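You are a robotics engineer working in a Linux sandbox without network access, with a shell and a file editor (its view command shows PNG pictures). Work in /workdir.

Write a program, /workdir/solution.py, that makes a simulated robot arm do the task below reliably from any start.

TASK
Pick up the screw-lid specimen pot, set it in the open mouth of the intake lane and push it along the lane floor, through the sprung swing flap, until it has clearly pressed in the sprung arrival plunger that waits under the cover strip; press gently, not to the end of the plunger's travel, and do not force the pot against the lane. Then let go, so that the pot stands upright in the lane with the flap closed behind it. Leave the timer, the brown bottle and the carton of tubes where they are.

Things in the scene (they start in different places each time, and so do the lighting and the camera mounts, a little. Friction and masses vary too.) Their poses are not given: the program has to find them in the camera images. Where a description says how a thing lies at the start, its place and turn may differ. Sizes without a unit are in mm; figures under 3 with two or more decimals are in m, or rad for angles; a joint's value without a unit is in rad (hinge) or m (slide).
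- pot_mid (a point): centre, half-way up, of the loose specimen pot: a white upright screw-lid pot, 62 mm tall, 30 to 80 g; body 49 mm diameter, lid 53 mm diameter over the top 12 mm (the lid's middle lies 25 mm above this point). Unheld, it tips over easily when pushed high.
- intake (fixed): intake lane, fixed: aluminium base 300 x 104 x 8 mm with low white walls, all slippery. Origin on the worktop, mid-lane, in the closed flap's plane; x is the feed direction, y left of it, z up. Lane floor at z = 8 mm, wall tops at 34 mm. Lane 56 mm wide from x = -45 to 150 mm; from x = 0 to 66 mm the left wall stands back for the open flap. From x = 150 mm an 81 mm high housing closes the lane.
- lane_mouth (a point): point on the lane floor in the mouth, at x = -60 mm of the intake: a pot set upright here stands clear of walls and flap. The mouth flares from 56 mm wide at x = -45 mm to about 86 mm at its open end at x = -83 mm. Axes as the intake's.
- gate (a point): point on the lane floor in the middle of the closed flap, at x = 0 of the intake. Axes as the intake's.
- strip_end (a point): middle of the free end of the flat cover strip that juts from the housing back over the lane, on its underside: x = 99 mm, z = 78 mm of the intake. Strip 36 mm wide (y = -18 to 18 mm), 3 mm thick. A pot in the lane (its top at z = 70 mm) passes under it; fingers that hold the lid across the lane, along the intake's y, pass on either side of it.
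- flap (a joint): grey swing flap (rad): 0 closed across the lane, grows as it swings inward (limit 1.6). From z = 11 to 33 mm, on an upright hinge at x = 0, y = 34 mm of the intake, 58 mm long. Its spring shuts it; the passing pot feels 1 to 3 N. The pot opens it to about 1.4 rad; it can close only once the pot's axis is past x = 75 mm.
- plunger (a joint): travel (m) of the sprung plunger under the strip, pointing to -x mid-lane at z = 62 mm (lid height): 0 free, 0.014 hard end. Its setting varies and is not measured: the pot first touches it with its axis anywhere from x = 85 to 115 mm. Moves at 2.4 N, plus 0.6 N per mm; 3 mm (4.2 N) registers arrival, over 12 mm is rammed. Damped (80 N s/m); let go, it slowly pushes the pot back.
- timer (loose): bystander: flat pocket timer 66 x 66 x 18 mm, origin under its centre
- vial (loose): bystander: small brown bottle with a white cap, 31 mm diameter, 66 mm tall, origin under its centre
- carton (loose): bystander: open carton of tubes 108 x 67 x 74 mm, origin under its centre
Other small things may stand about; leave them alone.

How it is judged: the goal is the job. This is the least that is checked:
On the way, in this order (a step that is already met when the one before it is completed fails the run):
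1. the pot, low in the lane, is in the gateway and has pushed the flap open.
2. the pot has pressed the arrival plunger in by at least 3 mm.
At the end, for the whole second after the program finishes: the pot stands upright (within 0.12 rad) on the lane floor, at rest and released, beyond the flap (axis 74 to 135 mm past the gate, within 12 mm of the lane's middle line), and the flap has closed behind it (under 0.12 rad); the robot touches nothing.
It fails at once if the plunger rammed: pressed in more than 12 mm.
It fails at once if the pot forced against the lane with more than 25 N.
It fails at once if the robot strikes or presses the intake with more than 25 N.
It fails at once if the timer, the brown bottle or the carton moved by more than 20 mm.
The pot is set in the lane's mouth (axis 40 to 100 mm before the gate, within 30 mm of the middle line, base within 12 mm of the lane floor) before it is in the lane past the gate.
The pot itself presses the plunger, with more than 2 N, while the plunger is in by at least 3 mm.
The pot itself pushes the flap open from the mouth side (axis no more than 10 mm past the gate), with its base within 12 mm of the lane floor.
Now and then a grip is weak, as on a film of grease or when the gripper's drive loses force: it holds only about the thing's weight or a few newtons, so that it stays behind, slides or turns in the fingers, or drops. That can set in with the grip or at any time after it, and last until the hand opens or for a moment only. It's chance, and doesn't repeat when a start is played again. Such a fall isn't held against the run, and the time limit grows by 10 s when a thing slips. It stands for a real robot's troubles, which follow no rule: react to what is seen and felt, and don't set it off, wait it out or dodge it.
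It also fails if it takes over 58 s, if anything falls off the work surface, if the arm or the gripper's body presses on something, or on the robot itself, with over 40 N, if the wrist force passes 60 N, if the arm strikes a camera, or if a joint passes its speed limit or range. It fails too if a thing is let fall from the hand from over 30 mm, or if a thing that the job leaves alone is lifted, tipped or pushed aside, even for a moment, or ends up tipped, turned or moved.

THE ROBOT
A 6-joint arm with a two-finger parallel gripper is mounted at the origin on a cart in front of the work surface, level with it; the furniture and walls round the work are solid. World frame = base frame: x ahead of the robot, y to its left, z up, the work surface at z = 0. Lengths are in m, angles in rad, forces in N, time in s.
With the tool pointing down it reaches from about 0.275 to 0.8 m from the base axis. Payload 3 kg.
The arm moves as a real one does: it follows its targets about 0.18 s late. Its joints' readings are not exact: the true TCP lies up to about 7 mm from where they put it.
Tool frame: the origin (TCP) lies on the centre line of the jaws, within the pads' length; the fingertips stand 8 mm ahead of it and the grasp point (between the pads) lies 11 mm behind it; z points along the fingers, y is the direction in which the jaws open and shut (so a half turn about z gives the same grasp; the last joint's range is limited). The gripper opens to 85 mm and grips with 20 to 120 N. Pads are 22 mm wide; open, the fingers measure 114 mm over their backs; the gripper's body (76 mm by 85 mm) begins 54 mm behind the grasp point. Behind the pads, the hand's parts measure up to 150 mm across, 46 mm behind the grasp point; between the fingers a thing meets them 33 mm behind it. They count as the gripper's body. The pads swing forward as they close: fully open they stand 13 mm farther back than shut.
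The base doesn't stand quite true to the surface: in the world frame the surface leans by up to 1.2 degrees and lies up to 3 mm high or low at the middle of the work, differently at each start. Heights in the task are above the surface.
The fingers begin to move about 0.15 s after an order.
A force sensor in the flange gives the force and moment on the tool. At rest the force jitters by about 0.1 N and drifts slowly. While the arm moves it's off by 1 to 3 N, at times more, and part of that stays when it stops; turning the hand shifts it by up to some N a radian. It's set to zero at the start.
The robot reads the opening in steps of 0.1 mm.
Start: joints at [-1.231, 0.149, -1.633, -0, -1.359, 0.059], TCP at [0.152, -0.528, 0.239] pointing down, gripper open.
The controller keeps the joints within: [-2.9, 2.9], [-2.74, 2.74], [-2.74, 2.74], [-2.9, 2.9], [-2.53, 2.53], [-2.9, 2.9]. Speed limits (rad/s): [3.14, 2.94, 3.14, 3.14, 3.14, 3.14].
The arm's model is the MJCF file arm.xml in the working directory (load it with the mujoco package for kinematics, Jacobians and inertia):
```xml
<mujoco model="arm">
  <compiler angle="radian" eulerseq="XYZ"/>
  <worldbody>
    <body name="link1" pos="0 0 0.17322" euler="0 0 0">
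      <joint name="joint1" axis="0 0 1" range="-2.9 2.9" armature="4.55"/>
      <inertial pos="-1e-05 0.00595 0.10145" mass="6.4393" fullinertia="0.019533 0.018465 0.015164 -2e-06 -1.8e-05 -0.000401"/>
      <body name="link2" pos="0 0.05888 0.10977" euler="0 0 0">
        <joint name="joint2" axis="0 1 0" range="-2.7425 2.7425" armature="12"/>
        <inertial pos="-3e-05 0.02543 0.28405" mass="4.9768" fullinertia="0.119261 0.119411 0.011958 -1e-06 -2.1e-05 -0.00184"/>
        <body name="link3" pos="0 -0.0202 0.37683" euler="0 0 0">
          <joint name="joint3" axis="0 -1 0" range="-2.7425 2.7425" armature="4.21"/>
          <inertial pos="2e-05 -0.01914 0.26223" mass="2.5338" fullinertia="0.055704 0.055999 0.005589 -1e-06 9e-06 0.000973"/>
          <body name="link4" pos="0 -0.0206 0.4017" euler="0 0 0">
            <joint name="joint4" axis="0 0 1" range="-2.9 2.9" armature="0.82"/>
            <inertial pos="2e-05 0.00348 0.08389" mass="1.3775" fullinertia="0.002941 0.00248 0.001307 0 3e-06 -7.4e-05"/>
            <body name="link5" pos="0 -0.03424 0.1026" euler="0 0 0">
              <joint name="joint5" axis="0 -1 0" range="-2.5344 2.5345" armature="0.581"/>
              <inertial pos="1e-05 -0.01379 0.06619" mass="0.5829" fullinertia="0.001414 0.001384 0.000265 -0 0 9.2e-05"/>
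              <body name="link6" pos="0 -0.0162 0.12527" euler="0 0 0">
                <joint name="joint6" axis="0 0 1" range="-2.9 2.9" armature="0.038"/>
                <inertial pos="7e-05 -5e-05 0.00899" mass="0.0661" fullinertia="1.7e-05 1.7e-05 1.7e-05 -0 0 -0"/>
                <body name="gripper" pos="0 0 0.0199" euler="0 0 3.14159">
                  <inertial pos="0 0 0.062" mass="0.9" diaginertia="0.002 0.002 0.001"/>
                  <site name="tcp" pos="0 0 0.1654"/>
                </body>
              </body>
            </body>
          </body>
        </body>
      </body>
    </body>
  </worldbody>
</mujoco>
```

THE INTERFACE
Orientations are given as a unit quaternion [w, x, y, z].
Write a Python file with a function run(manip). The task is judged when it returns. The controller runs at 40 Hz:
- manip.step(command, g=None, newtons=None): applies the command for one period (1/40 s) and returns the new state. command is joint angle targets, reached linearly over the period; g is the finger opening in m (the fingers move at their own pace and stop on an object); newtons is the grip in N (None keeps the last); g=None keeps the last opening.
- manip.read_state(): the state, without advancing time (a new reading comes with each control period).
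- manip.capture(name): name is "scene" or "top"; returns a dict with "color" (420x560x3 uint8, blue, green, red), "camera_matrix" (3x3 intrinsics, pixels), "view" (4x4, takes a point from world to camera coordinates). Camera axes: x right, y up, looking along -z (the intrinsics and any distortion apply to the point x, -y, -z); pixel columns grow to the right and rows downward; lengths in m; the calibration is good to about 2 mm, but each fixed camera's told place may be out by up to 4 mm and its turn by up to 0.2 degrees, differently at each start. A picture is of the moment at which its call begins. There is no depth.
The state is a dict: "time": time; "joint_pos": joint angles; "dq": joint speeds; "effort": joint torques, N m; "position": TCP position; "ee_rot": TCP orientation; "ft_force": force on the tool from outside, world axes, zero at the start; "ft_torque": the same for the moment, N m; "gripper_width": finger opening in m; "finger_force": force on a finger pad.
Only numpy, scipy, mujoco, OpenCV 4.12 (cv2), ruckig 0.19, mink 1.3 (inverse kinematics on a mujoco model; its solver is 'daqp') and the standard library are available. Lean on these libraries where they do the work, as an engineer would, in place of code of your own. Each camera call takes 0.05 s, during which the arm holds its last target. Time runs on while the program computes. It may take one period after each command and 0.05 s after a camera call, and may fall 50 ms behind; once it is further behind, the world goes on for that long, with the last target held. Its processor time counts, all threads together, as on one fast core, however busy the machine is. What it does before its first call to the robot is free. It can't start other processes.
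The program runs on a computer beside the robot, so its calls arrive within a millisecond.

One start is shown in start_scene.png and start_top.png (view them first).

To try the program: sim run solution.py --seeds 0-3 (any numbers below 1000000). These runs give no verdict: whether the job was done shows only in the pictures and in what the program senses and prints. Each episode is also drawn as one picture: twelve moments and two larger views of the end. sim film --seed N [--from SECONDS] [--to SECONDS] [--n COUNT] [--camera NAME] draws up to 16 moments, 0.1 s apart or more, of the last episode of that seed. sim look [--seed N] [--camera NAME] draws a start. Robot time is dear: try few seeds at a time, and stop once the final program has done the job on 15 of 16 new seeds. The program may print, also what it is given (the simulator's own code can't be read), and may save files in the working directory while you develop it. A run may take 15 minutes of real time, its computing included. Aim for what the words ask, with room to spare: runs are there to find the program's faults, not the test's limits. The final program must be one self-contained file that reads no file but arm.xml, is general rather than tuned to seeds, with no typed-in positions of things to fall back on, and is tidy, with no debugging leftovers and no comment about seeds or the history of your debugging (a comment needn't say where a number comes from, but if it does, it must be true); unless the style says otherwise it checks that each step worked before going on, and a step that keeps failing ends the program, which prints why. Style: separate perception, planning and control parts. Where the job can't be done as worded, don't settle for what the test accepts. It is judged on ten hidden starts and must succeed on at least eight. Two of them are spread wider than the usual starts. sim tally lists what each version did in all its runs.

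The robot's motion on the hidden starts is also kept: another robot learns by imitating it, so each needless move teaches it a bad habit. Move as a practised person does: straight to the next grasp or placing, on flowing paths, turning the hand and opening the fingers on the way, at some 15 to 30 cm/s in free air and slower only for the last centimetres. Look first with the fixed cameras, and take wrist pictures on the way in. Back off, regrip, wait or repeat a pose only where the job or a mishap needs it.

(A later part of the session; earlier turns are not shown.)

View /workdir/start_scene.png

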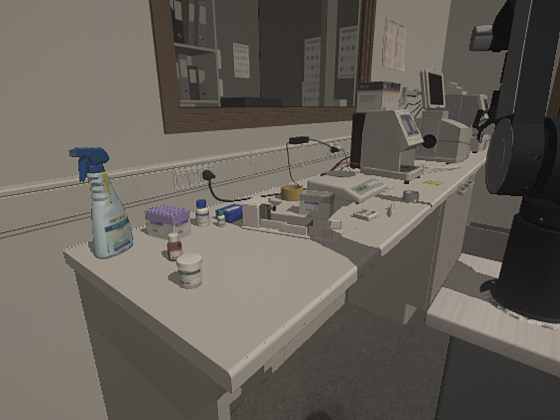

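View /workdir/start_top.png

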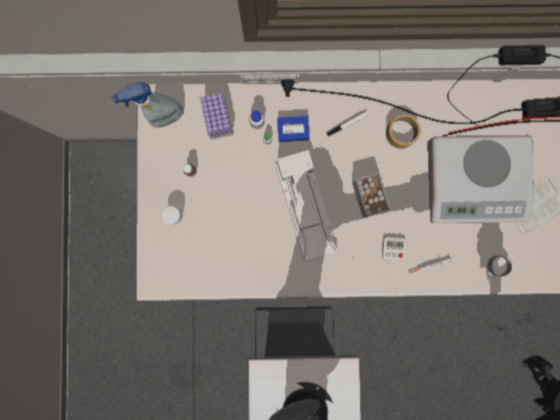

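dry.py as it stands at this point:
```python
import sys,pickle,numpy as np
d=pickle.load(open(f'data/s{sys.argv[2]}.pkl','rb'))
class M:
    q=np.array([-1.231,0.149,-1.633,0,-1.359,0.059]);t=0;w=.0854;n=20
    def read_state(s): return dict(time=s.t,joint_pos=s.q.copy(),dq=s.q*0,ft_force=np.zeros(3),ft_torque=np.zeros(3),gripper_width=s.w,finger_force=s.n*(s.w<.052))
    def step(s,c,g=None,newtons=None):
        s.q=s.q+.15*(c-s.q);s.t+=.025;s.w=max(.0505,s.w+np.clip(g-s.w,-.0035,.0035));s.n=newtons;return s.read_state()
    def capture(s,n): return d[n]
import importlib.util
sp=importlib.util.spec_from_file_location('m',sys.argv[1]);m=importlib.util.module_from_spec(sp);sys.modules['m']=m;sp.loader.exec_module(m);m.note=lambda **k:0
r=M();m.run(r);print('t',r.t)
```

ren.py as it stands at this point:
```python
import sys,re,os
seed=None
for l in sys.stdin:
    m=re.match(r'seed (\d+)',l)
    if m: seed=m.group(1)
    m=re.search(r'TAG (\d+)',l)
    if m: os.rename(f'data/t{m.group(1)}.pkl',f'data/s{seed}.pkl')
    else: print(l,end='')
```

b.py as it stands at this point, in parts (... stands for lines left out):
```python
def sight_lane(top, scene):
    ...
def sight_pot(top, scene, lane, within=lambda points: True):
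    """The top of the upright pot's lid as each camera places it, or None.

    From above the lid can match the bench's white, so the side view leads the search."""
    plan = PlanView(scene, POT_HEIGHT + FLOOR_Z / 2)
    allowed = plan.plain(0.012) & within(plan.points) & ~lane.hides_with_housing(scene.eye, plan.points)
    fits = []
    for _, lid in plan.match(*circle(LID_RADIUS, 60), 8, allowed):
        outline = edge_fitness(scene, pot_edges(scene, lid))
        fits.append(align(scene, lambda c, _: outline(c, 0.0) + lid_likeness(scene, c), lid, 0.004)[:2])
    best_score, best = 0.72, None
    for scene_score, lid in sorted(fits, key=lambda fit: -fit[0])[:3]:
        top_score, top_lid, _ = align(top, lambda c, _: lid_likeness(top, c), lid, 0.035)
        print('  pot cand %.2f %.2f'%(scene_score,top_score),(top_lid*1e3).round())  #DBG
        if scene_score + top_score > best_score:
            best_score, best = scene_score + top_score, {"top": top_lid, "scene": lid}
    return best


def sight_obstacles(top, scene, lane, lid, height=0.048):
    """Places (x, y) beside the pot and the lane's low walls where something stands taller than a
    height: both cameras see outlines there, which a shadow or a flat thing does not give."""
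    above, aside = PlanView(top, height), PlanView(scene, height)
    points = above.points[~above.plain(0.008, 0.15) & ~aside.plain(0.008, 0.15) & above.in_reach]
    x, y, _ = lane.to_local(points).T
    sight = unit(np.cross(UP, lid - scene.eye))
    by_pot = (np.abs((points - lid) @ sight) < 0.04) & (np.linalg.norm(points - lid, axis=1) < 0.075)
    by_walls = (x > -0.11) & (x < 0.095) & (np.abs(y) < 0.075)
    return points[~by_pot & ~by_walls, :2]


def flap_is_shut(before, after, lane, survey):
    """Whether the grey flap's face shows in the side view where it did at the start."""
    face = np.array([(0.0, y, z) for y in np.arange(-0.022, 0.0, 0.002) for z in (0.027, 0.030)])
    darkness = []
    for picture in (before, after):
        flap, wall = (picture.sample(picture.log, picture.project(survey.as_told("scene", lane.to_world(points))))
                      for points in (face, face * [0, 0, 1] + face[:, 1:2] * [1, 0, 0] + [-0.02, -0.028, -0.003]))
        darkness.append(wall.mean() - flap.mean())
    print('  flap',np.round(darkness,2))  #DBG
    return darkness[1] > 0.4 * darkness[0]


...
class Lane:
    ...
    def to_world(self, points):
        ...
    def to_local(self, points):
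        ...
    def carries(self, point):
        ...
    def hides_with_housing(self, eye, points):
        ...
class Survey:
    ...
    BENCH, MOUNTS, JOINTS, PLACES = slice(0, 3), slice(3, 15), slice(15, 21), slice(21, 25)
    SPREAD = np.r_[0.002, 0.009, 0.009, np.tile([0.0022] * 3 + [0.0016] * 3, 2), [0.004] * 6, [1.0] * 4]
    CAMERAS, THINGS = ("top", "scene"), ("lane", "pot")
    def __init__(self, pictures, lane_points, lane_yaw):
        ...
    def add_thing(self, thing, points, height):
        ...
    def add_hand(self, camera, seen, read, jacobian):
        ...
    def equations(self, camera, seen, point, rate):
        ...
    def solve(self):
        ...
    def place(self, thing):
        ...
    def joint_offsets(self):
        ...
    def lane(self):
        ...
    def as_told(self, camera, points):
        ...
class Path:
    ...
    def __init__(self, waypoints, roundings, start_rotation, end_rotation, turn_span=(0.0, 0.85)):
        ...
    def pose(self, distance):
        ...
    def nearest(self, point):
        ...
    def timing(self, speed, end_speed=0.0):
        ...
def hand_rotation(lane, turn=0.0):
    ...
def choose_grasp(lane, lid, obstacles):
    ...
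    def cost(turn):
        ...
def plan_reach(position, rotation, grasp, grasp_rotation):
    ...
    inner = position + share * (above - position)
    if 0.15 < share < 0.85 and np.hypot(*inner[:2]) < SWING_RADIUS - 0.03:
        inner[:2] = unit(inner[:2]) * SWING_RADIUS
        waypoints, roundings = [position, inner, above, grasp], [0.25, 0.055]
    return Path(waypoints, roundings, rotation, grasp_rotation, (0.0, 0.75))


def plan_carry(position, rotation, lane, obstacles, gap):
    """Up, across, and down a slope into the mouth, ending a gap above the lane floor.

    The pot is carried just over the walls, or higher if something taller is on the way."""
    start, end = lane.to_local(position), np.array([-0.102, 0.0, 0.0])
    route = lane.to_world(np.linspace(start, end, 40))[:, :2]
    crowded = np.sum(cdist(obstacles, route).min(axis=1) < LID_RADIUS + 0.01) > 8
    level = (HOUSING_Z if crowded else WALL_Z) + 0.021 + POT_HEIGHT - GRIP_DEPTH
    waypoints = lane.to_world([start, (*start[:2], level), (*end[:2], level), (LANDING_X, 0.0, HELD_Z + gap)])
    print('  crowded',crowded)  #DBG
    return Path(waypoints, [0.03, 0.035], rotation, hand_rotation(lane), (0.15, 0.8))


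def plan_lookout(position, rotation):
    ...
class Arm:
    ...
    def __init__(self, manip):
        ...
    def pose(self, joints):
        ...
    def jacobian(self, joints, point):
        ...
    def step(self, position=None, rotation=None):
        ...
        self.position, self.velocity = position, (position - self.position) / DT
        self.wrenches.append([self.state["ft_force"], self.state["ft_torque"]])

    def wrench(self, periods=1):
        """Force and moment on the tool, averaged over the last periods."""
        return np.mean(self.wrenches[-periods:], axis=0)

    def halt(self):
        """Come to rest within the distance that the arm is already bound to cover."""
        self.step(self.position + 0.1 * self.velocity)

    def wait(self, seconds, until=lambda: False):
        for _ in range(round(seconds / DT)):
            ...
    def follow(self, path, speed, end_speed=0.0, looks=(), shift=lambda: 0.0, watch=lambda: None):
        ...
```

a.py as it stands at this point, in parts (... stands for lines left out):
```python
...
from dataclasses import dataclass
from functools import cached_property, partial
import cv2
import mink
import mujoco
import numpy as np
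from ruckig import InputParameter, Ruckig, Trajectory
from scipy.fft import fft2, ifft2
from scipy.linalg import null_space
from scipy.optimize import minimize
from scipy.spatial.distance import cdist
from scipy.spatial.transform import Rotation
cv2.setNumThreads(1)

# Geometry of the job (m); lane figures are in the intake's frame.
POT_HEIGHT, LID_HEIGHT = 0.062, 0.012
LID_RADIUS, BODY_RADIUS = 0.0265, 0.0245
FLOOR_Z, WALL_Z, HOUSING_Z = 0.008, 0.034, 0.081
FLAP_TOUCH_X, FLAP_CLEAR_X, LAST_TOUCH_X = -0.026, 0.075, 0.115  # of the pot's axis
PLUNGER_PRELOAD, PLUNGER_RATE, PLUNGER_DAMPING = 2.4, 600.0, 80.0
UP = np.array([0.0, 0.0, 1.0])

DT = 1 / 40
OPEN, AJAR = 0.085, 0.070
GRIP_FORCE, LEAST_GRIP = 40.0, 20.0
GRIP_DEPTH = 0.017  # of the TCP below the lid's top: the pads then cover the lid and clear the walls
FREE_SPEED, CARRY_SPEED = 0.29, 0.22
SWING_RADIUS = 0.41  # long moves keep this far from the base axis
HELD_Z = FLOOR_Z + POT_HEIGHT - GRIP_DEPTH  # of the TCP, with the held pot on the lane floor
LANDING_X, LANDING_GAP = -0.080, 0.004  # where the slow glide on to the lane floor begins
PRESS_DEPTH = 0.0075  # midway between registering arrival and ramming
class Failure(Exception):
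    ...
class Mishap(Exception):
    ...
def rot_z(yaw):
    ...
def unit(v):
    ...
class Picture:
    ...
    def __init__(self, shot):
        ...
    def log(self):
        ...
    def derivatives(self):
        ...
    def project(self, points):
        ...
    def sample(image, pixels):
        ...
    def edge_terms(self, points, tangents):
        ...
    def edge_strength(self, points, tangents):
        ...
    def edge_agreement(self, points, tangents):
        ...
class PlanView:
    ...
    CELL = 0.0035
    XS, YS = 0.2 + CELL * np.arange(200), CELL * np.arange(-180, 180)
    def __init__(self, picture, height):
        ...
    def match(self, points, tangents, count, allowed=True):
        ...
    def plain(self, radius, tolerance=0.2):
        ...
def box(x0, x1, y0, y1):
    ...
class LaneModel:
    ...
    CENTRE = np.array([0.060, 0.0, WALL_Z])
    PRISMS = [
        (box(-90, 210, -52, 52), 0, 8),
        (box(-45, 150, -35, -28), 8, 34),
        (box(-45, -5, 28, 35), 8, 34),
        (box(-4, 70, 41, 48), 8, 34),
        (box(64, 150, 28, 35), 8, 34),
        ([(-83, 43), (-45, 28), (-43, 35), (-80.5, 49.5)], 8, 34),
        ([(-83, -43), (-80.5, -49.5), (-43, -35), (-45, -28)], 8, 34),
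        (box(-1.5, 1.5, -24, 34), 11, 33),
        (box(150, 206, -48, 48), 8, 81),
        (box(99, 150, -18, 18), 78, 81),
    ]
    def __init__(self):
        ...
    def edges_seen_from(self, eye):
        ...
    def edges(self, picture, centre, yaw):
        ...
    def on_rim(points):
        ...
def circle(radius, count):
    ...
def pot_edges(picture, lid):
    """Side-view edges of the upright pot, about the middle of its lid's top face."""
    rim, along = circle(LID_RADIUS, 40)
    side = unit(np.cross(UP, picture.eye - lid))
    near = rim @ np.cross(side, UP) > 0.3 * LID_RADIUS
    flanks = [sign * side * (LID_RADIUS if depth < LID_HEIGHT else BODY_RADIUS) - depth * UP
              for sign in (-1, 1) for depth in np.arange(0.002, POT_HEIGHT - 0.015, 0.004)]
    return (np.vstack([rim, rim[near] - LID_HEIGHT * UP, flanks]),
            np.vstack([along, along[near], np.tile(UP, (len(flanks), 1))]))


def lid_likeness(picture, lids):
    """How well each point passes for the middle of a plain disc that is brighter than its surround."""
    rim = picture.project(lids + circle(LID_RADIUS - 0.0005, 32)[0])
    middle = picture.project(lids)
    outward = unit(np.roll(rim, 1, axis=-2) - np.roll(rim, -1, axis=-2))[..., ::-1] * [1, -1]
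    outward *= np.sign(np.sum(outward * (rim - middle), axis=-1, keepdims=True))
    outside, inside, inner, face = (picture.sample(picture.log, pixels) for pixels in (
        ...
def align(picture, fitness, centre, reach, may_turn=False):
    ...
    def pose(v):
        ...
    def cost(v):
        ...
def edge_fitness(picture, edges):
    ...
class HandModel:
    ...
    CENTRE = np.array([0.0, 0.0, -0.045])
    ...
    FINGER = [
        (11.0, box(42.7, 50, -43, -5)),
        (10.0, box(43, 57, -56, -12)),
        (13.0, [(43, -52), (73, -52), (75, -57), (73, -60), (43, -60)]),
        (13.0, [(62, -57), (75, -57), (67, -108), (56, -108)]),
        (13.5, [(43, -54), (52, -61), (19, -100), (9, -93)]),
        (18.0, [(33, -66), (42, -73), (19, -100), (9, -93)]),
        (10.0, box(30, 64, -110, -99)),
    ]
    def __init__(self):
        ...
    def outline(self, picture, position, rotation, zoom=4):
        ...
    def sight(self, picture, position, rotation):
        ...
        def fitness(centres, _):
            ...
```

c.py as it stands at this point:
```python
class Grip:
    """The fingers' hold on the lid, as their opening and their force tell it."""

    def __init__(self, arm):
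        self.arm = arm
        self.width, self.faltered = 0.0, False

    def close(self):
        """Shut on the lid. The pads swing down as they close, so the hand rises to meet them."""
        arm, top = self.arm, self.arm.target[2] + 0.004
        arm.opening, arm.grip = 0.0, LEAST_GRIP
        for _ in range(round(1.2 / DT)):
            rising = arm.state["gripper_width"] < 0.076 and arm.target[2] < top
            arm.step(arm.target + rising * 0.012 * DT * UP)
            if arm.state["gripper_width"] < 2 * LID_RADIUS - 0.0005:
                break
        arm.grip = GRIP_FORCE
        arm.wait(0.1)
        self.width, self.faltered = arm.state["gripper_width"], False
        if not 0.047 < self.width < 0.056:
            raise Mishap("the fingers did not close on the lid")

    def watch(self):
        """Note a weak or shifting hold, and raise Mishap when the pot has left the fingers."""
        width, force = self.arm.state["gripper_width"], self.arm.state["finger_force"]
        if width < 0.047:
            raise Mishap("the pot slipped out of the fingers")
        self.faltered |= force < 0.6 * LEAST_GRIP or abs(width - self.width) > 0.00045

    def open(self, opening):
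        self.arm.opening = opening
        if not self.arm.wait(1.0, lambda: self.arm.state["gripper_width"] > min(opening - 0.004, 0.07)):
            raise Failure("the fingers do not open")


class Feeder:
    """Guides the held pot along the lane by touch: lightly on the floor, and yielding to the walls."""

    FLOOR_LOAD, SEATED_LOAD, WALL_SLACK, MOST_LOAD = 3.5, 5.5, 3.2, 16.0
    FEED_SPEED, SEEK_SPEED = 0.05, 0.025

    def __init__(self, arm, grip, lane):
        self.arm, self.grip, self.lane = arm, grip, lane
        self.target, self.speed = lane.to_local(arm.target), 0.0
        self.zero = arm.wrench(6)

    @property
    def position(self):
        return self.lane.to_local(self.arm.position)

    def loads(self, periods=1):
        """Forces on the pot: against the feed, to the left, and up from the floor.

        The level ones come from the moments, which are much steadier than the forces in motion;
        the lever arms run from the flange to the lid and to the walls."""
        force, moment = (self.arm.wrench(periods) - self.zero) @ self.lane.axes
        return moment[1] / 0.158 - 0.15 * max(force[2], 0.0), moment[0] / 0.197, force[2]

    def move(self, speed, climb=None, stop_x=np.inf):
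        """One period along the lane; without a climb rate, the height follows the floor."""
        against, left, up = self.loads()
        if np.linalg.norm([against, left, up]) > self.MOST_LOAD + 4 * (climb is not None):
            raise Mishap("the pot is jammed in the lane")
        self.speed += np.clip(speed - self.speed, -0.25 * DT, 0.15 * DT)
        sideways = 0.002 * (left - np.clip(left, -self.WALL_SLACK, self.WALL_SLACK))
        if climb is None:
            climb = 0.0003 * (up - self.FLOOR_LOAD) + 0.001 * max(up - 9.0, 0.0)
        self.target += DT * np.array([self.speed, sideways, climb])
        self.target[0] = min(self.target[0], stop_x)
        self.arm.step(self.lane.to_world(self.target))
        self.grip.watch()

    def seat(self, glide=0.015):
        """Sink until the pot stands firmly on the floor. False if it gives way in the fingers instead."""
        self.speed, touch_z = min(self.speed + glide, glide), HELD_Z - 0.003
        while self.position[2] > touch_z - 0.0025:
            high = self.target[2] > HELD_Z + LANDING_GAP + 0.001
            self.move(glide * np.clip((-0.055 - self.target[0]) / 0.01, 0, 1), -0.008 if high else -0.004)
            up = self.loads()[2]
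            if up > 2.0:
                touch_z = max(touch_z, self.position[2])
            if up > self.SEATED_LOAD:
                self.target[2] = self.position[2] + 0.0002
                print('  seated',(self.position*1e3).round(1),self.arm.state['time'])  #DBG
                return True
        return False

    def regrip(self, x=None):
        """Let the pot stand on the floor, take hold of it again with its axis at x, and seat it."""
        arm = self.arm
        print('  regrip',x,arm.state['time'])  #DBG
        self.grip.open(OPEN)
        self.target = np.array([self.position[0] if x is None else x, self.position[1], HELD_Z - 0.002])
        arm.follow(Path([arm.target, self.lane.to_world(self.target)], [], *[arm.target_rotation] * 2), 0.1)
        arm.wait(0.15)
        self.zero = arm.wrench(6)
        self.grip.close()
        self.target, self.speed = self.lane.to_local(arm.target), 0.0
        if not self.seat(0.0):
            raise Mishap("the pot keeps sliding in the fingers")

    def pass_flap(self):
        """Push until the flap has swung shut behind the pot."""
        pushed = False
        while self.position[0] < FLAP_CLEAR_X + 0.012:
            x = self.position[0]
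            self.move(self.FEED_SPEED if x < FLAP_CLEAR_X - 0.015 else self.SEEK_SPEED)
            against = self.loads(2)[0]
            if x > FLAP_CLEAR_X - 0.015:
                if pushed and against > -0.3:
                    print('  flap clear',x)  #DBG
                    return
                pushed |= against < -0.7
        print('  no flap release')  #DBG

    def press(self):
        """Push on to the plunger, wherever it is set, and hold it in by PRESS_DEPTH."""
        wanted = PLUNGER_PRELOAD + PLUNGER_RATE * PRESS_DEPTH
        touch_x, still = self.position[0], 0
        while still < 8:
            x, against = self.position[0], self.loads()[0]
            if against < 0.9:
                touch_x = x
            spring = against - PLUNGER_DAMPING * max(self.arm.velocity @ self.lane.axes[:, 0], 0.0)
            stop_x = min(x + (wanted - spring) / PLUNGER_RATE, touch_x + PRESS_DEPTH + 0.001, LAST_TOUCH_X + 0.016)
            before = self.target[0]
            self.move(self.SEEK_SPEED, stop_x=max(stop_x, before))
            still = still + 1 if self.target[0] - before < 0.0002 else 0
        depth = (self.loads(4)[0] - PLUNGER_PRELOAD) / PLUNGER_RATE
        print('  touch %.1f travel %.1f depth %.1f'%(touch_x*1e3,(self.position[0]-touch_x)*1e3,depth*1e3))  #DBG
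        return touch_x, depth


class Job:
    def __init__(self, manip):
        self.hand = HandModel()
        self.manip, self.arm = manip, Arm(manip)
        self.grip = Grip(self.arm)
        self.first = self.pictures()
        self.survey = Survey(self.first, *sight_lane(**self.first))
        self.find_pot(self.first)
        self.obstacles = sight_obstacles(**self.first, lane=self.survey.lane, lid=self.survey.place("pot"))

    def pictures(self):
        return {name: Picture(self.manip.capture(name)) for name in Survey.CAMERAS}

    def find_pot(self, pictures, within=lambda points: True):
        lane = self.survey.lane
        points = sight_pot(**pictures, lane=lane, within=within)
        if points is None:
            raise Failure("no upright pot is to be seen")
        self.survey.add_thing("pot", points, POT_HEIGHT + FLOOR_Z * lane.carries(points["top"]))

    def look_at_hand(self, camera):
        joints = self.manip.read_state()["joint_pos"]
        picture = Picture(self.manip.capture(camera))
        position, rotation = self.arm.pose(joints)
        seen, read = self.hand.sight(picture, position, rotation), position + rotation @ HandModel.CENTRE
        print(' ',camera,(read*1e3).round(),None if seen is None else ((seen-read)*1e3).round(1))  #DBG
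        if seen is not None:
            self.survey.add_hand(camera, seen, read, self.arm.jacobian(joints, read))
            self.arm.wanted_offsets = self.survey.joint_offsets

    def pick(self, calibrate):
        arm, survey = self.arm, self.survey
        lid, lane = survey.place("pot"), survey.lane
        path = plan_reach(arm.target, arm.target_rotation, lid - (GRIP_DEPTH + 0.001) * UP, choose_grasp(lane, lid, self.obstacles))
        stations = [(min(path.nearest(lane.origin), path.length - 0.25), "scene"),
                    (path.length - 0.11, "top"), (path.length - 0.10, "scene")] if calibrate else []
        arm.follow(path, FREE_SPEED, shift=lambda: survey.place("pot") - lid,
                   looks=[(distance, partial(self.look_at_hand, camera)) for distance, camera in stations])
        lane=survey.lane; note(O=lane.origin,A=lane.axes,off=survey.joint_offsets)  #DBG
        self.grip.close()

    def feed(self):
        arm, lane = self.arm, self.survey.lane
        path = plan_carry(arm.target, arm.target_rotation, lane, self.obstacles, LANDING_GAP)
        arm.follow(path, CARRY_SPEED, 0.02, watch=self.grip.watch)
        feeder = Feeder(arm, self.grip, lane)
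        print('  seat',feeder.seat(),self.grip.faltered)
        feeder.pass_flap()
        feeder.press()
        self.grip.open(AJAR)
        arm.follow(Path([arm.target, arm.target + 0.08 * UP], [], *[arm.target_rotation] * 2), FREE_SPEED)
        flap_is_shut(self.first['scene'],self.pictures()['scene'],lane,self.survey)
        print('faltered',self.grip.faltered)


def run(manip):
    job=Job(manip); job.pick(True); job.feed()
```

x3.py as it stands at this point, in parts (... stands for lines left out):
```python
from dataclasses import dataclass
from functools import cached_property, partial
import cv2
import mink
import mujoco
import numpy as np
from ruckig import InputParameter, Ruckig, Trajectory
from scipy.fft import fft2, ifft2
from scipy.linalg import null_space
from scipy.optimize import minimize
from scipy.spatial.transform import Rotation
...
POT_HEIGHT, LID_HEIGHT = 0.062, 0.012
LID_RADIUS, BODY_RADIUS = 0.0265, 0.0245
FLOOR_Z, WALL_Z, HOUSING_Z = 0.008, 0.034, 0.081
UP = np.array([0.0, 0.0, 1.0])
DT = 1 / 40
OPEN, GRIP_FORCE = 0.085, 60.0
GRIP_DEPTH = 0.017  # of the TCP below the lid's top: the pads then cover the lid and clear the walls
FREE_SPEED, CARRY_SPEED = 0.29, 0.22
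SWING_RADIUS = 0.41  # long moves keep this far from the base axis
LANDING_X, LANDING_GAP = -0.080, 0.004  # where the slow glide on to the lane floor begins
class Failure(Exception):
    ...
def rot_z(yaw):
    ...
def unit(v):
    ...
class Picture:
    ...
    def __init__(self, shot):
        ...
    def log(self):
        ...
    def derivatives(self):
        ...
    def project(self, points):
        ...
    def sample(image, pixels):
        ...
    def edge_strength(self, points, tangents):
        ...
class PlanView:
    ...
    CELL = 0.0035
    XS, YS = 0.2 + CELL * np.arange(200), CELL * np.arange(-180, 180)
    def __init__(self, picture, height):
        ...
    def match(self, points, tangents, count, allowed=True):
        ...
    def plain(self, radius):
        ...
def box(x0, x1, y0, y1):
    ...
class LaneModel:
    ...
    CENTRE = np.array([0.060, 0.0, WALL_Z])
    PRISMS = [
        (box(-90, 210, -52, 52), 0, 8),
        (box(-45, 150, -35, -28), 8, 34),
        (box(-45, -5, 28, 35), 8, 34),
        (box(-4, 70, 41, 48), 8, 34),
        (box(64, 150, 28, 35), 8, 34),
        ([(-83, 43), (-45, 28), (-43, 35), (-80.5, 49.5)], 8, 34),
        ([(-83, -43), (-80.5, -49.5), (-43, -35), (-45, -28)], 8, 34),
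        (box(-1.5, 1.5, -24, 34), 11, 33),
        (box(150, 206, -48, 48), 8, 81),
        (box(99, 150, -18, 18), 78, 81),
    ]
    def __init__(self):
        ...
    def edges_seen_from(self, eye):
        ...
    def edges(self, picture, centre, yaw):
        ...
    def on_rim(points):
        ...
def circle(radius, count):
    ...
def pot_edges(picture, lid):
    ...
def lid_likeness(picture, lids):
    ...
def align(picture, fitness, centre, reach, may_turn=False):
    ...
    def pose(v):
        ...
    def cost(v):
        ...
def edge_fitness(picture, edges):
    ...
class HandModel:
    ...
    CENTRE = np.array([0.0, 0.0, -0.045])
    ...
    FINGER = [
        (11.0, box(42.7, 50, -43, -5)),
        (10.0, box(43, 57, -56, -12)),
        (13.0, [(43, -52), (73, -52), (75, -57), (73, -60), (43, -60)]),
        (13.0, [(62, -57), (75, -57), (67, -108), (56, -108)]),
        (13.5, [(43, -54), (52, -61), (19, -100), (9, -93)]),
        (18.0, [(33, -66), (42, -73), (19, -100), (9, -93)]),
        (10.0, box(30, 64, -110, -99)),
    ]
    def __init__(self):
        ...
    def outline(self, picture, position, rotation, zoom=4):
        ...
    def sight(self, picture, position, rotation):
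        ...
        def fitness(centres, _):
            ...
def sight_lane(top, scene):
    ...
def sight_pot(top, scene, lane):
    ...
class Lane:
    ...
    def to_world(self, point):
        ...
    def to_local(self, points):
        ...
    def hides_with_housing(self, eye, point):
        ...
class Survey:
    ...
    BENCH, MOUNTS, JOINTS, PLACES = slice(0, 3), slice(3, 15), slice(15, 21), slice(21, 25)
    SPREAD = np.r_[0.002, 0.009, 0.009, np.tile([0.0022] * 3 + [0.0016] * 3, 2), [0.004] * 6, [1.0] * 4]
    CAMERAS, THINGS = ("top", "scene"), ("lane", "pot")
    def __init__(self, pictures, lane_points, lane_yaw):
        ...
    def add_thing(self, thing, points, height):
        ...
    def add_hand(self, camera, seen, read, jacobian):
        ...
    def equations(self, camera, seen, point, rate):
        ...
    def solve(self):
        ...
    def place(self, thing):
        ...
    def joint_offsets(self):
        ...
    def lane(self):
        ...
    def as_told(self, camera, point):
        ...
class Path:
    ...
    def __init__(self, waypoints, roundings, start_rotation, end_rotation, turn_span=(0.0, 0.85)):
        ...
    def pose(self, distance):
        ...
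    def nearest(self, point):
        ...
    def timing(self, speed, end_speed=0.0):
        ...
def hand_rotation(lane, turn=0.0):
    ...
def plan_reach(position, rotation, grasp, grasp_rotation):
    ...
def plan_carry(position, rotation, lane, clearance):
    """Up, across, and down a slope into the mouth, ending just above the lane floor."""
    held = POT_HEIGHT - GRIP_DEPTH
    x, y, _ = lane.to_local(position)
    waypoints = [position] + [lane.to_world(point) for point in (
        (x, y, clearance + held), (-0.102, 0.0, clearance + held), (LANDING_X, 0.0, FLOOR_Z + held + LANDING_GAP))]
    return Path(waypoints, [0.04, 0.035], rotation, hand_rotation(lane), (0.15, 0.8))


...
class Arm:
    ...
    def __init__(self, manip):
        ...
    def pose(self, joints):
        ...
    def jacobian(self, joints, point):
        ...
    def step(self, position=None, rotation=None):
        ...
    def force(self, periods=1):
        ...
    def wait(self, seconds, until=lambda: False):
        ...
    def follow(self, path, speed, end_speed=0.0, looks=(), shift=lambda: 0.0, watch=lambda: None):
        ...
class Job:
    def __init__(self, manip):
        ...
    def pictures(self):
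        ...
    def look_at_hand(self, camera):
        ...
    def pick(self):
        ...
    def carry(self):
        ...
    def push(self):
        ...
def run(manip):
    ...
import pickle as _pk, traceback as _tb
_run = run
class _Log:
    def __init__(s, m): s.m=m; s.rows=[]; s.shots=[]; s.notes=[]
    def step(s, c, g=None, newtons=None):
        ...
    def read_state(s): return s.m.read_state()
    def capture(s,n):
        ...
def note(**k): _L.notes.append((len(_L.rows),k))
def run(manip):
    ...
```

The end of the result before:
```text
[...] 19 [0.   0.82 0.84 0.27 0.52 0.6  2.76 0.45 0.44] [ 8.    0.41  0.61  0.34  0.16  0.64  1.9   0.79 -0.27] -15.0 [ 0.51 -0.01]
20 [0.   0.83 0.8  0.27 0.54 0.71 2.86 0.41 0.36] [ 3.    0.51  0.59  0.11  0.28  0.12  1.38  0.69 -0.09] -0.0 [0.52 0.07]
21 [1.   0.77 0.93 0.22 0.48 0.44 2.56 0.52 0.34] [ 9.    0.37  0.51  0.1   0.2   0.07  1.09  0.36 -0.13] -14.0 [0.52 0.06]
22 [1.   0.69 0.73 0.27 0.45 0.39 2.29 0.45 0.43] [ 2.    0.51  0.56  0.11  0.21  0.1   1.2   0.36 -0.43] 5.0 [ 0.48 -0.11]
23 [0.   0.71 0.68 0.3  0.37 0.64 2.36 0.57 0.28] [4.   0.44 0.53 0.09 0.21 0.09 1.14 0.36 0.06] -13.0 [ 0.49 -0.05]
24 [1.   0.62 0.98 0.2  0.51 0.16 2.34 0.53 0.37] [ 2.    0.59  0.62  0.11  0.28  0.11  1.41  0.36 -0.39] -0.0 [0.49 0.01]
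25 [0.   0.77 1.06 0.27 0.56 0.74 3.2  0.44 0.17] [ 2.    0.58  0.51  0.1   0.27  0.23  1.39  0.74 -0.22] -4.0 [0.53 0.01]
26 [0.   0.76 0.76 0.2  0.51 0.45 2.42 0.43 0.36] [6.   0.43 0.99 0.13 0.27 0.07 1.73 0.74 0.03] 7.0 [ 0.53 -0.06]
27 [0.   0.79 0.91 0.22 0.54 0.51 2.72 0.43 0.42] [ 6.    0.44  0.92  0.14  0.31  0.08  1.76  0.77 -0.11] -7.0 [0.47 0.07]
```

```bash
cd /workdir; python - <<'E'
b=open('b.py').read()
i=b.index("    fits = []\n    for _, lid in plan.match"); j=b.index("def sight_obstacles")
b=b[:i]+'''    rim, along = circle(LID_RADIUS, 40)
    best_score, best = 1.65, None
    for roundness, lid in plan.match(rim, along, 5, allowed):
        points, tangents = pot_edges(scene, lid)
        outline = edge_fitness(scene, (points, tangents))
        fit, lid, _ = align(scene, lambda c, _: outline(c, 0.0) + lid_likeness(scene, c), lid, 0.004)
        top_lid = align(top, lambda c, _: lid_likeness(top, c), lid, 0.035)[1]
        score = (roundness + 0.5 * fit + 2 * scene.edge_agreement(lid + points, tangents)
                 + 0.3 * top.edge_agreement(top_lid + rim, along))
        if score>1.4: print('  pot cand %.2f'%score,(top_lid*1e3).round(),((lid-top_lid)*1e3).round())  #DBG
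        if score > best_score:
            best_score, best = score, {"top": top_lid, "scene": lid}
    return best


'''+b[j:]
b=b.replace('''    def halt(self):''','''    def move_to(self, position, speed, **options):
        self.follow(Path([self.target, position], [], self.target_rotation, self.target_rotation), speed, **options)

    def halt(self):''')
b=b.replace("def plan_carry(position, rotation, lane, obstacles, gap)","def plan_carry(position, rotation, lane, obstacles)").replace("HELD_Z + gap","HELD_Z + LANDING_GAP").replace("ending a gap above","ending just above").replace("    print('  crowded',crowded)  #DBG\n","    if crowded: print('  crowded')  #DBG\n")
open('b.py','w').write(b)
E
cat > c.py <<'E'
class Grip:
    """The fingers' hold on the lid, as their opening and their force tell it.

    The pads swing down a little as their force grows, which would press a standing pot on to
    what it stands on, so they shut with the least force and tighten once the hand is under way."""

    def __init__(self, arm):
        self.arm = arm
        self.periods, self.width, self.faltered = 0, None, False

    def close(self):
        arm = self.arm
        arm.opening, arm.grip = 0.0, LEAST_GRIP
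        arm.wait(1.2, lambda: arm.state["gripper_width"] < 2 * LID_RADIUS - 0.0004)
        self.periods, self.width, self.faltered = 0, None, False
        if not 0.047 < arm.state["gripper_width"] < 0.055:
            raise Mishap("the fingers did not close on the lid")

    def watch(self):
        """Call every period while holding: notes a weak or shifting hold, raises Mishap at a lost one."""
        arm = self.arm
        width, force = arm.state["gripper_width"], arm.state["finger_force"]
        self.periods += 1
        if width < 0.047:
            raise Mishap("the pot slipped out of the fingers")
        if self.periods == 26:
            self.width = width
        shifted = self.width is not None and abs(width - self.width) > 0.00035
        if not self.faltered and self.periods > 2 and (shifted or force < 0.6 * LEAST_GRIP):
            print("The grip is faltering.")
            self.faltered = True
        arm.grip = LEAST_GRIP if self.faltered else float(np.interp(self.periods, (12, 22), (LEAST_GRIP, GRIP_FORCE)))

    def open(self, opening):
        self.arm.opening = opening
        if not self.arm.wait(1.0, lambda: self.arm.state["gripper_width"] > 2 * LID_RADIUS + 0.006):
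            raise Failure("the fingers do not open")


class Feeder:
    """Guides the held pot along the lane by touch: lightly on the floor, and yielding to the walls."""

    FLOOR_LOAD, SEATED_LOAD, WALL_SLACK, MOST_LOAD = 3.5, 5.5, 3.2, 14.0
    FEED_SPEED, SEEK_SPEED, GLIDE_SPEED = 0.05, 0.025, 0.014

    def __init__(self, arm, grip, lane, zero):
        self.arm, self.grip, self.lane, self.zero = arm, grip, lane, zero
        self.target, self.speed = lane.to_local(arm.target), 0.0

    @property
    def position(self):
        return self.lane.to_local(self.arm.position)

    def loads(self, periods=1):
        """Forces on the pot: against the feed, to the left, and up from the floor.

        The level ones come from the moments, which are much steadier than the forces in motion;
        the lever arms run from the flange to the lid and to the walls."""
        force, moment = (self.arm.wrench(periods) - self.zero) @ self.lane.axes
        return moment[1] / 0.158 - 0.15 * max(force[2], 0.0), moment[0] / 0.197, force[2]

    def move(self, speed, climb=None, stop_x=np.inf):
        """One period along the lane; without a climb rate, the height follows the floor."""
        against, left, up = self.loads()
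        if np.hypot(against, left) > self.MOST_LOAD:
            raise Mishap("the pot is jammed in the lane")
        self.speed += np.clip(speed - self.speed, -0.25 * DT, 0.15 * DT)
        sideways = 0.002 * (left - np.clip(left, -self.WALL_SLACK, self.WALL_SLACK))
        if climb is None:
            climb = 0.0003 * (up - self.FLOOR_LOAD) + 0.001 * max(up - 9.0, 0.0)
        self.target += DT * np.array([self.speed, sideways, climb])
        self.target[0] = min(self.target[0], stop_x)
        self.arm.step(self.lane.to_world(self.target))
        self.grip.watch()

    def seat(self):
        """Glide down until the pot stands firmly on the floor; False if it gives way in the fingers instead.

        Creeping forward keeps the joints turning, so they do not stick and jolt the pot."""
        self.speed, touch_z = self.GLIDE_SPEED / 2, HELD_Z - 0.003
        while self.position[2] > touch_z - 0.002:
            high = self.target[2] > HELD_Z + LANDING_GAP + 0.001
            self.move(self.GLIDE_SPEED * (0.4 if high else 1.0), -0.008 if high else -0.004)
            up = self.loads()[2]
            if self.loads(2)[2] > 2.0:
                touch_z = max(touch_z, self.position[2])
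            if up > self.SEATED_LOAD:
                self.target[2] = self.position[2] + 0.0001
                print('  seated',(self.position*1e3).round(1),self.arm.state['time'])  #DBG
                return True
        return False

    def take_hold(self):
        """Grip the pot where it stands in the lane, and ease it off the floor."""
        self.zero = self.arm.wrench(4)
        self.grip.close()
        self.target, self.speed = self.lane.to_local(self.arm.target) + 0.002 * UP, 0.0
        self.arm.step(self.lane.to_world(self.target))
        self.arm.wait(0.6, lambda: self.loads()[2] < 2.0)

    def regrip(self, x):
        """Let the pot stand, and grip it afresh with its axis at x."""
        print('  regrip',x,self.arm.state['time'])  #DBG
        self.arm.halt()
        self.grip.open(OPEN)
        self.arm.move_to(self.lane.to_world([x, self.position[1], HELD_Z]), 0.1)
        self.arm.wait(0.25)
        self.take_hold()

    def back_out(self):
        """Take the pot back out of the flap's push, which would shoot it out of the lane if it were let go."""
        self.arm.halt()
        x, y, z = self.position
        if FLAP_TOUCH_X - 0.008 < x < FLAP_TURNED_X:
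            self.arm.move_to(self.lane.to_world([FLAP_TOUCH_X - 0.008, y, z + 0.002]), 0.08)
            self.arm.wait(0.2)

    def pass_flap(self):
        """Push until the flap has swung shut behind the pot: its tip shoves the pot on, then lets go."""
        shoved = False
        while self.position[0] < FLAP_CLEAR_X + 0.012:
            x = self.position[0]
            if self.grip.faltered and x < FLAP_TOUCH_X - 0.008:
                self.regrip(x + 0.003)
            elif self.grip.faltered and x < FLAP_TURNED_X:
                raise Mishap("the grip gave way in the gateway")
            self.move(self.FEED_SPEED if x < FLAP_CLEAR_X - 0.012 else self.SEEK_SPEED)
            against = self.loads(2)[0]
            if x > FLAP_CLEAR_X - 0.02:
                if shoved and against > -0.3:
                    print('  flap clear %.1f'%(x*1e3))  #DBG
                    return
                shoved |= against < -0.7
        print('  no flap release')  #DBG

    def press(self):
        """Push on to the plunger, wherever it is set, and hold it in by PRESS_DEPTH.

        Returns where the pot first touched it and the depth that its spring's force shows."""
        wanted = PLUNGER_PRELOAD + PLUNGER_RATE * PRESS_DEPTH
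        touch_x, still = self.position[0], 0
        while still < 10:
            x, against = self.position[0], self.loads()[0]
            if against < 0.9:
                touch_x = x
            spring = against - PLUNGER_DAMPING * max(self.arm.velocity @ self.lane.axes[:, 0], 0.0)
            stop_x = min(x + (wanted - spring) / PLUNGER_RATE, touch_x + PRESS_DEPTH + 0.001, LAST_TOUCH_X + 0.016)
            before = self.target[0]
            self.move(self.SEEK_SPEED, stop_x=max(stop_x, before))
            still = still + 1 if self.target[0] - before < 0.0003 * self.speed / self.SEEK_SPEED else 0
        depth = (self.loads(3)[0] - PLUNGER_PRELOAD) / PLUNGER_RATE
        print('  touch %.1f travel %.1f depth %.1f'%(touch_x*1e3,(self.position[0]-touch_x)*1e3,depth*1e3))  #DBG
        return touch_x, depth

    def feed(self):
        self.pass_flap()
        for _ in range(3):
            touch_x, depth = self.press()
            if depth > 0.0045:
                print(f"The plunger is pressed in by about {1000 * depth:.0f} mm.")
                return
            if touch_x > LAST_TOUCH_X + 0.008:
                break
            print("The plunger was not pressed firmly; gripping afresh.")
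            self.regrip(touch_x - 0.001)
        raise Mishap("the plunger's spring was not felt")


class Job:
    """The steps of the job, and the way back into them after a mishap."""

    ATTEMPTS = 4

    def __init__(self, manip, hand):
        self.manip, self.hand, self.arm = manip, hand, Arm(manip)
        self.grip, self.feeder = Grip(self.arm), None
        self.first = self.pictures()
        self.survey = Survey(self.first, *sight_lane(**self.first))
        self.find_pot(self.first)
        self.obstacles = sight_obstacles(**self.first, lane=self.survey.lane, lid=self.survey.place("pot"))

    def pictures(self):
        return {name: Picture(self.manip.capture(name)) for name in Survey.CAMERAS}

    def find_pot(self, pictures, within=lambda points: True):
        lane = self.survey.lane
        points = sight_pot(**pictures, lane=lane, within=within)
        if points is None:
            raise Failure("no upright pot is to be seen")
        self.survey.add_thing("pot", points, POT_HEIGHT + FLOOR_Z * lane.carries(points["top"]))

    def look_at_hand(self, camera):
        joints = self.manip.read_state()["joint_pos"]
        picture = Picture(self.manip.capture(camera))
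        position, rotation = self.arm.pose(joints)
        seen, read = self.hand.sight(picture, position, rotation), position + rotation @ HandModel.CENTRE
        print(' ',camera,(read*1e3).round(),None if seen is None else ((seen-read)*1e3).round(1))  #DBG
        if seen is not None:
            self.survey.add_hand(camera, seen, read, self.arm.jacobian(joints, read))
            self.arm.wanted_offsets = self.survey.joint_offsets

    def reach(self, calibrate):
        """Bring the open fingers round the lid; on the first way in, the cameras also check the hand."""
        arm, survey = self.arm, self.survey
        lid, lane = survey.place("pot"), survey.lane
        rotation = choose_grasp(lane, lid, self.obstacles)
        path = plan_reach(arm.target, arm.target_rotation, lid - GRIP_DEPTH * UP, rotation)
        stations = [(min(path.nearest(lane.origin), path.length - 0.25), "scene"),
                    (path.length - 0.11, "top"), (path.length - 0.10, "scene")] if calibrate else []
        arm.follow(path, FREE_SPEED, shift=lambda: survey.place("pot") - lid,
                   looks=[(distance, partial(self.look_at_hand, camera)) for distance, camera in stations])
        lane=survey.lane; note(O=lane.origin,A=lane.axes,off=survey.joint_offsets)  #DBG

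    def carry(self):
        """Take the pot from the bench to just above the mouth; higher, if it may have sagged in the fingers."""
        arm, grip = self.arm, self.grip

        def watch():
            grip.watch()
            if grip.periods > 26 and np.linalg.norm(arm.wrench()[0] - arm.wrench(8)[0]) > 7.0:
                grip.faltered = True

        path = plan_carry(arm.target, arm.target_rotation, self.survey.lane, self.obstacles)
        arm.follow(path, CARRY_SPEED, 0.02, shift=lambda: 0.018 * UP * grip.faltered, watch=watch)

    def attempt(self, first):
        self.feeder = None
        self.reach(calibrate=first)
        lane = self.survey.lane
        if lane.carries(self.survey.place("pot")):
            self.arm.wait(0.25)
            self.feeder = Feeder(self.arm, self.grip, lane, self.arm.wrench(4))
            self.feeder.take_hold()
        else:
            self.grip.close()
            self.carry()
            self.feeder = Feeder(self.arm, self.grip, lane, self.arm.wrench(8))
            if not self.feeder.seat() or self.grip.faltered:
                self.feeder.regrip(self.feeder.position[0])
        self.feeder.feed()

    def recover(self):
        """Let go, clear the cameras' view, and find the pot near where it was lost."""
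        arm = self.arm
        arm.halt()
        if self.feeder:
            self.feeder.back_out()
        lost_at = arm.position
        self.grip.open(OPEN)
        arm.follow(plan_lookout(arm.target, arm.target_rotation), FREE_SPEED)
        self.find_pot(self.pictures(), lambda points: np.linalg.norm(points - lost_at, axis=-1) < 0.25)

    def finish(self):
        """Let go, so that the plunger eases the pot back, lift the hand clear, and check the flap."""
        self.grip.open(AJAR)
        self.arm.move_to(self.arm.target + 0.075 * UP, FREE_SPEED)
        picture = Picture(self.manip.capture("scene"))
        if not flap_is_shut(self.first["scene"], picture, self.survey):
            raise Failure("the flap is not seen to be shut behind the pot")

    def run(self):
        for attempt in range(self.ATTEMPTS):
            try:
                self.attempt(first=attempt == 0)
                return self.finish()
            except Mishap as mishap:
                print(f"Mishap: {mishap}.")
                print('  at',self.survey.lane.to_local(self.arm.position).round(4),self.arm.state['time'])  #DBG
                self.recover()
        raise Failure(f"{self.ATTEMPTS} attempts went wrong")


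def run(manip):
    try:
        Job(manip, HandModel()).run()
        print("Done: the pot stands in the lane behind the shut flap.")
    except Failure as failure:
        print(f"Stopped: {failure}.")
E
python - <<'E'
b=open('b.py').read()
b=b.replace("def flap_is_shut(before, after, lane, survey):","def flap_is_shut(before, after, survey):").replace("    darkness = []\n","    lane, darkness = survey.lane, []\n")
open('b.py','w').write(b)
a=open('a.py').read()
a=a.replace("PLUNGER_PRELOAD, PLUNGER_RATE","FLAP_TURNED_X = 0.025  # from here on the flap pushes the pot sideways rather than back\nPLUNGER_PRELOAD, PLUNGER_RATE",1)
open('a.py','w').write(a)
E
cat > mk.sh <<'E'
cat a.py b.py c.py > x.py; cat x.py dbg.py > xd.py
E
sh mk.sh; python dry.py x.py 2 | tail -12; sim run xd.py --seeds 2-5 | python ren.py; python plot.py 2:4:22 3:4:22
```

View /workdir/pics/p.png

```text
  pot cand 1.99 [483. 373.  64.] [-14.   8.   2.]
  scene [423.  55. 215.] None
  top [469. 296. 189.] None
  scene [476. 332. 175.] None
  regrip -0.048464399655719095 9.100000000000062
  no flap release
  touch 130.2 travel 0.1 depth -4.0
Mishap: the plunger's spring was not felt.
  at [0.1303 0.     0.0497] 15.30000000000015
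Stopped: no upright pot is to be seen.
t 17.850000000000055
seed 2: ran (15.67 s, 0.29 s of it while the program computed)
  peaks (forces smoothed over 0.04 s; joint_speed as a share of its limit): {'wrist_N': 11.3, 'joint_speed': 0.24}
  printed:
      pot cand 1.99 [483. 372.  64.] [-14.   8.   2.]
      scene [416.  44. 216.] [ 0.2  0.4 -1.5]
      top [463. 284. 191.] [1.3 7.8 1.5]
      scene [473. 331. 182.] [ 1.3  2.1 -1.4]
      seated [-58.4   0.2  51.3] 9.0917
      flap clear 74.5
      touch 95.4 travel 4.7 depth 7.0
    The plunger is pressed in by about 7 mm.
      flap [0.54 0.54]
    Done: the pot stands in the lane behind the shut flap.
seed 3: ran (15.97 s, 0.38 s of it while the program computed)
  peaks (forces smoothed over 0.04 s; joint_speed as a share of its limit): {'wrist_N': 12.49, 'joint_speed': 0.25}
  printed:
      pot cand 2.52 [422. 357.  62.] [-8. 15.  4.]
      scene [381. -54. 229.] [3.1 0.7 4.8]
      top [411. 271. 185.] [-0.4  3.7  0.7]
      scene [415. 319. 176.] [2.8 1.6 2.4]
      seated [-56.6  -0.7  50.8] 9.8
      flap clear 76.0
      touch 86.4 travel 4.8 depth 7.3
    The plunger is pressed in by about 7 mm.
      flap [0.28 0.28]
    Done: the pot stands in the lane behind the shut flap.
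seed 4: ran (16.13 s, 0.26 s of it while the program computed)
  peaks (forces smoothed over 0.04 s; joint_speed as a share of its limit): {'wrist_N': 10.24, 'joint_speed': 0.24}
  printed:
      pot cand 2.26 [485. 403.  66.] [ 1. -0. -0.]
      scene [390. -51. 229.] [2.5 0.3 4.7]
      top [468. 314. 191.] [-4.5  7.3  1.6]
      scene [478. 362. 182.] [2.  0.6 3.5]
      seated [-74.4   0.   55.5] 8.6583
      flap clear 78.0
      touch 109.0 travel 5.5 depth 7.0
    The plunger is pressed in by about 7 mm.
      flap [0.3  0.29]
    Done: the pot stands in the lane behind the shut flap.
seed 5: ran (14.47 s, 0.33 s of it while the program computed)
  peaks (forces smoothed over 0.04 s; joint_speed as a share of its limit): {'wrist_N': 13.08, 'joint_speed': 0.24}
  printed:
      pot cand 2.78 [426. 276.  66.] [-1.  5.  1.]
      pot cand 1.56 [ 357. -404.   85.] [ 8. 16. -6.]
      scene [402.  48. 210.] [5.8 2.1 4.7]
      top [415. 188. 190.] [1.1 6.5 0.7]
      scene [420. 235. 180.] [4.9 2.1 4.8]
      seated [-64.9   0.1  52.8] 7.55
      flap clear 75.4
      touch 100.9 travel 4.8 depth 7.3
    The plunger is pressed in by about 7 mm.
      flap [0.4  0.41]
    Done: the pot stands in the lane behind the shut flap.
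seed 2 drawn, picture: /workdir/pics/film_39_2.png
seed 3 drawn, picture: /workdir/pics/film_39_3.png
seed 4 drawn, picture: /workdir/pics/film_39_4.png
seed 5 drawn, picture: /workdir/pics/film_39_5.png
4 run
```

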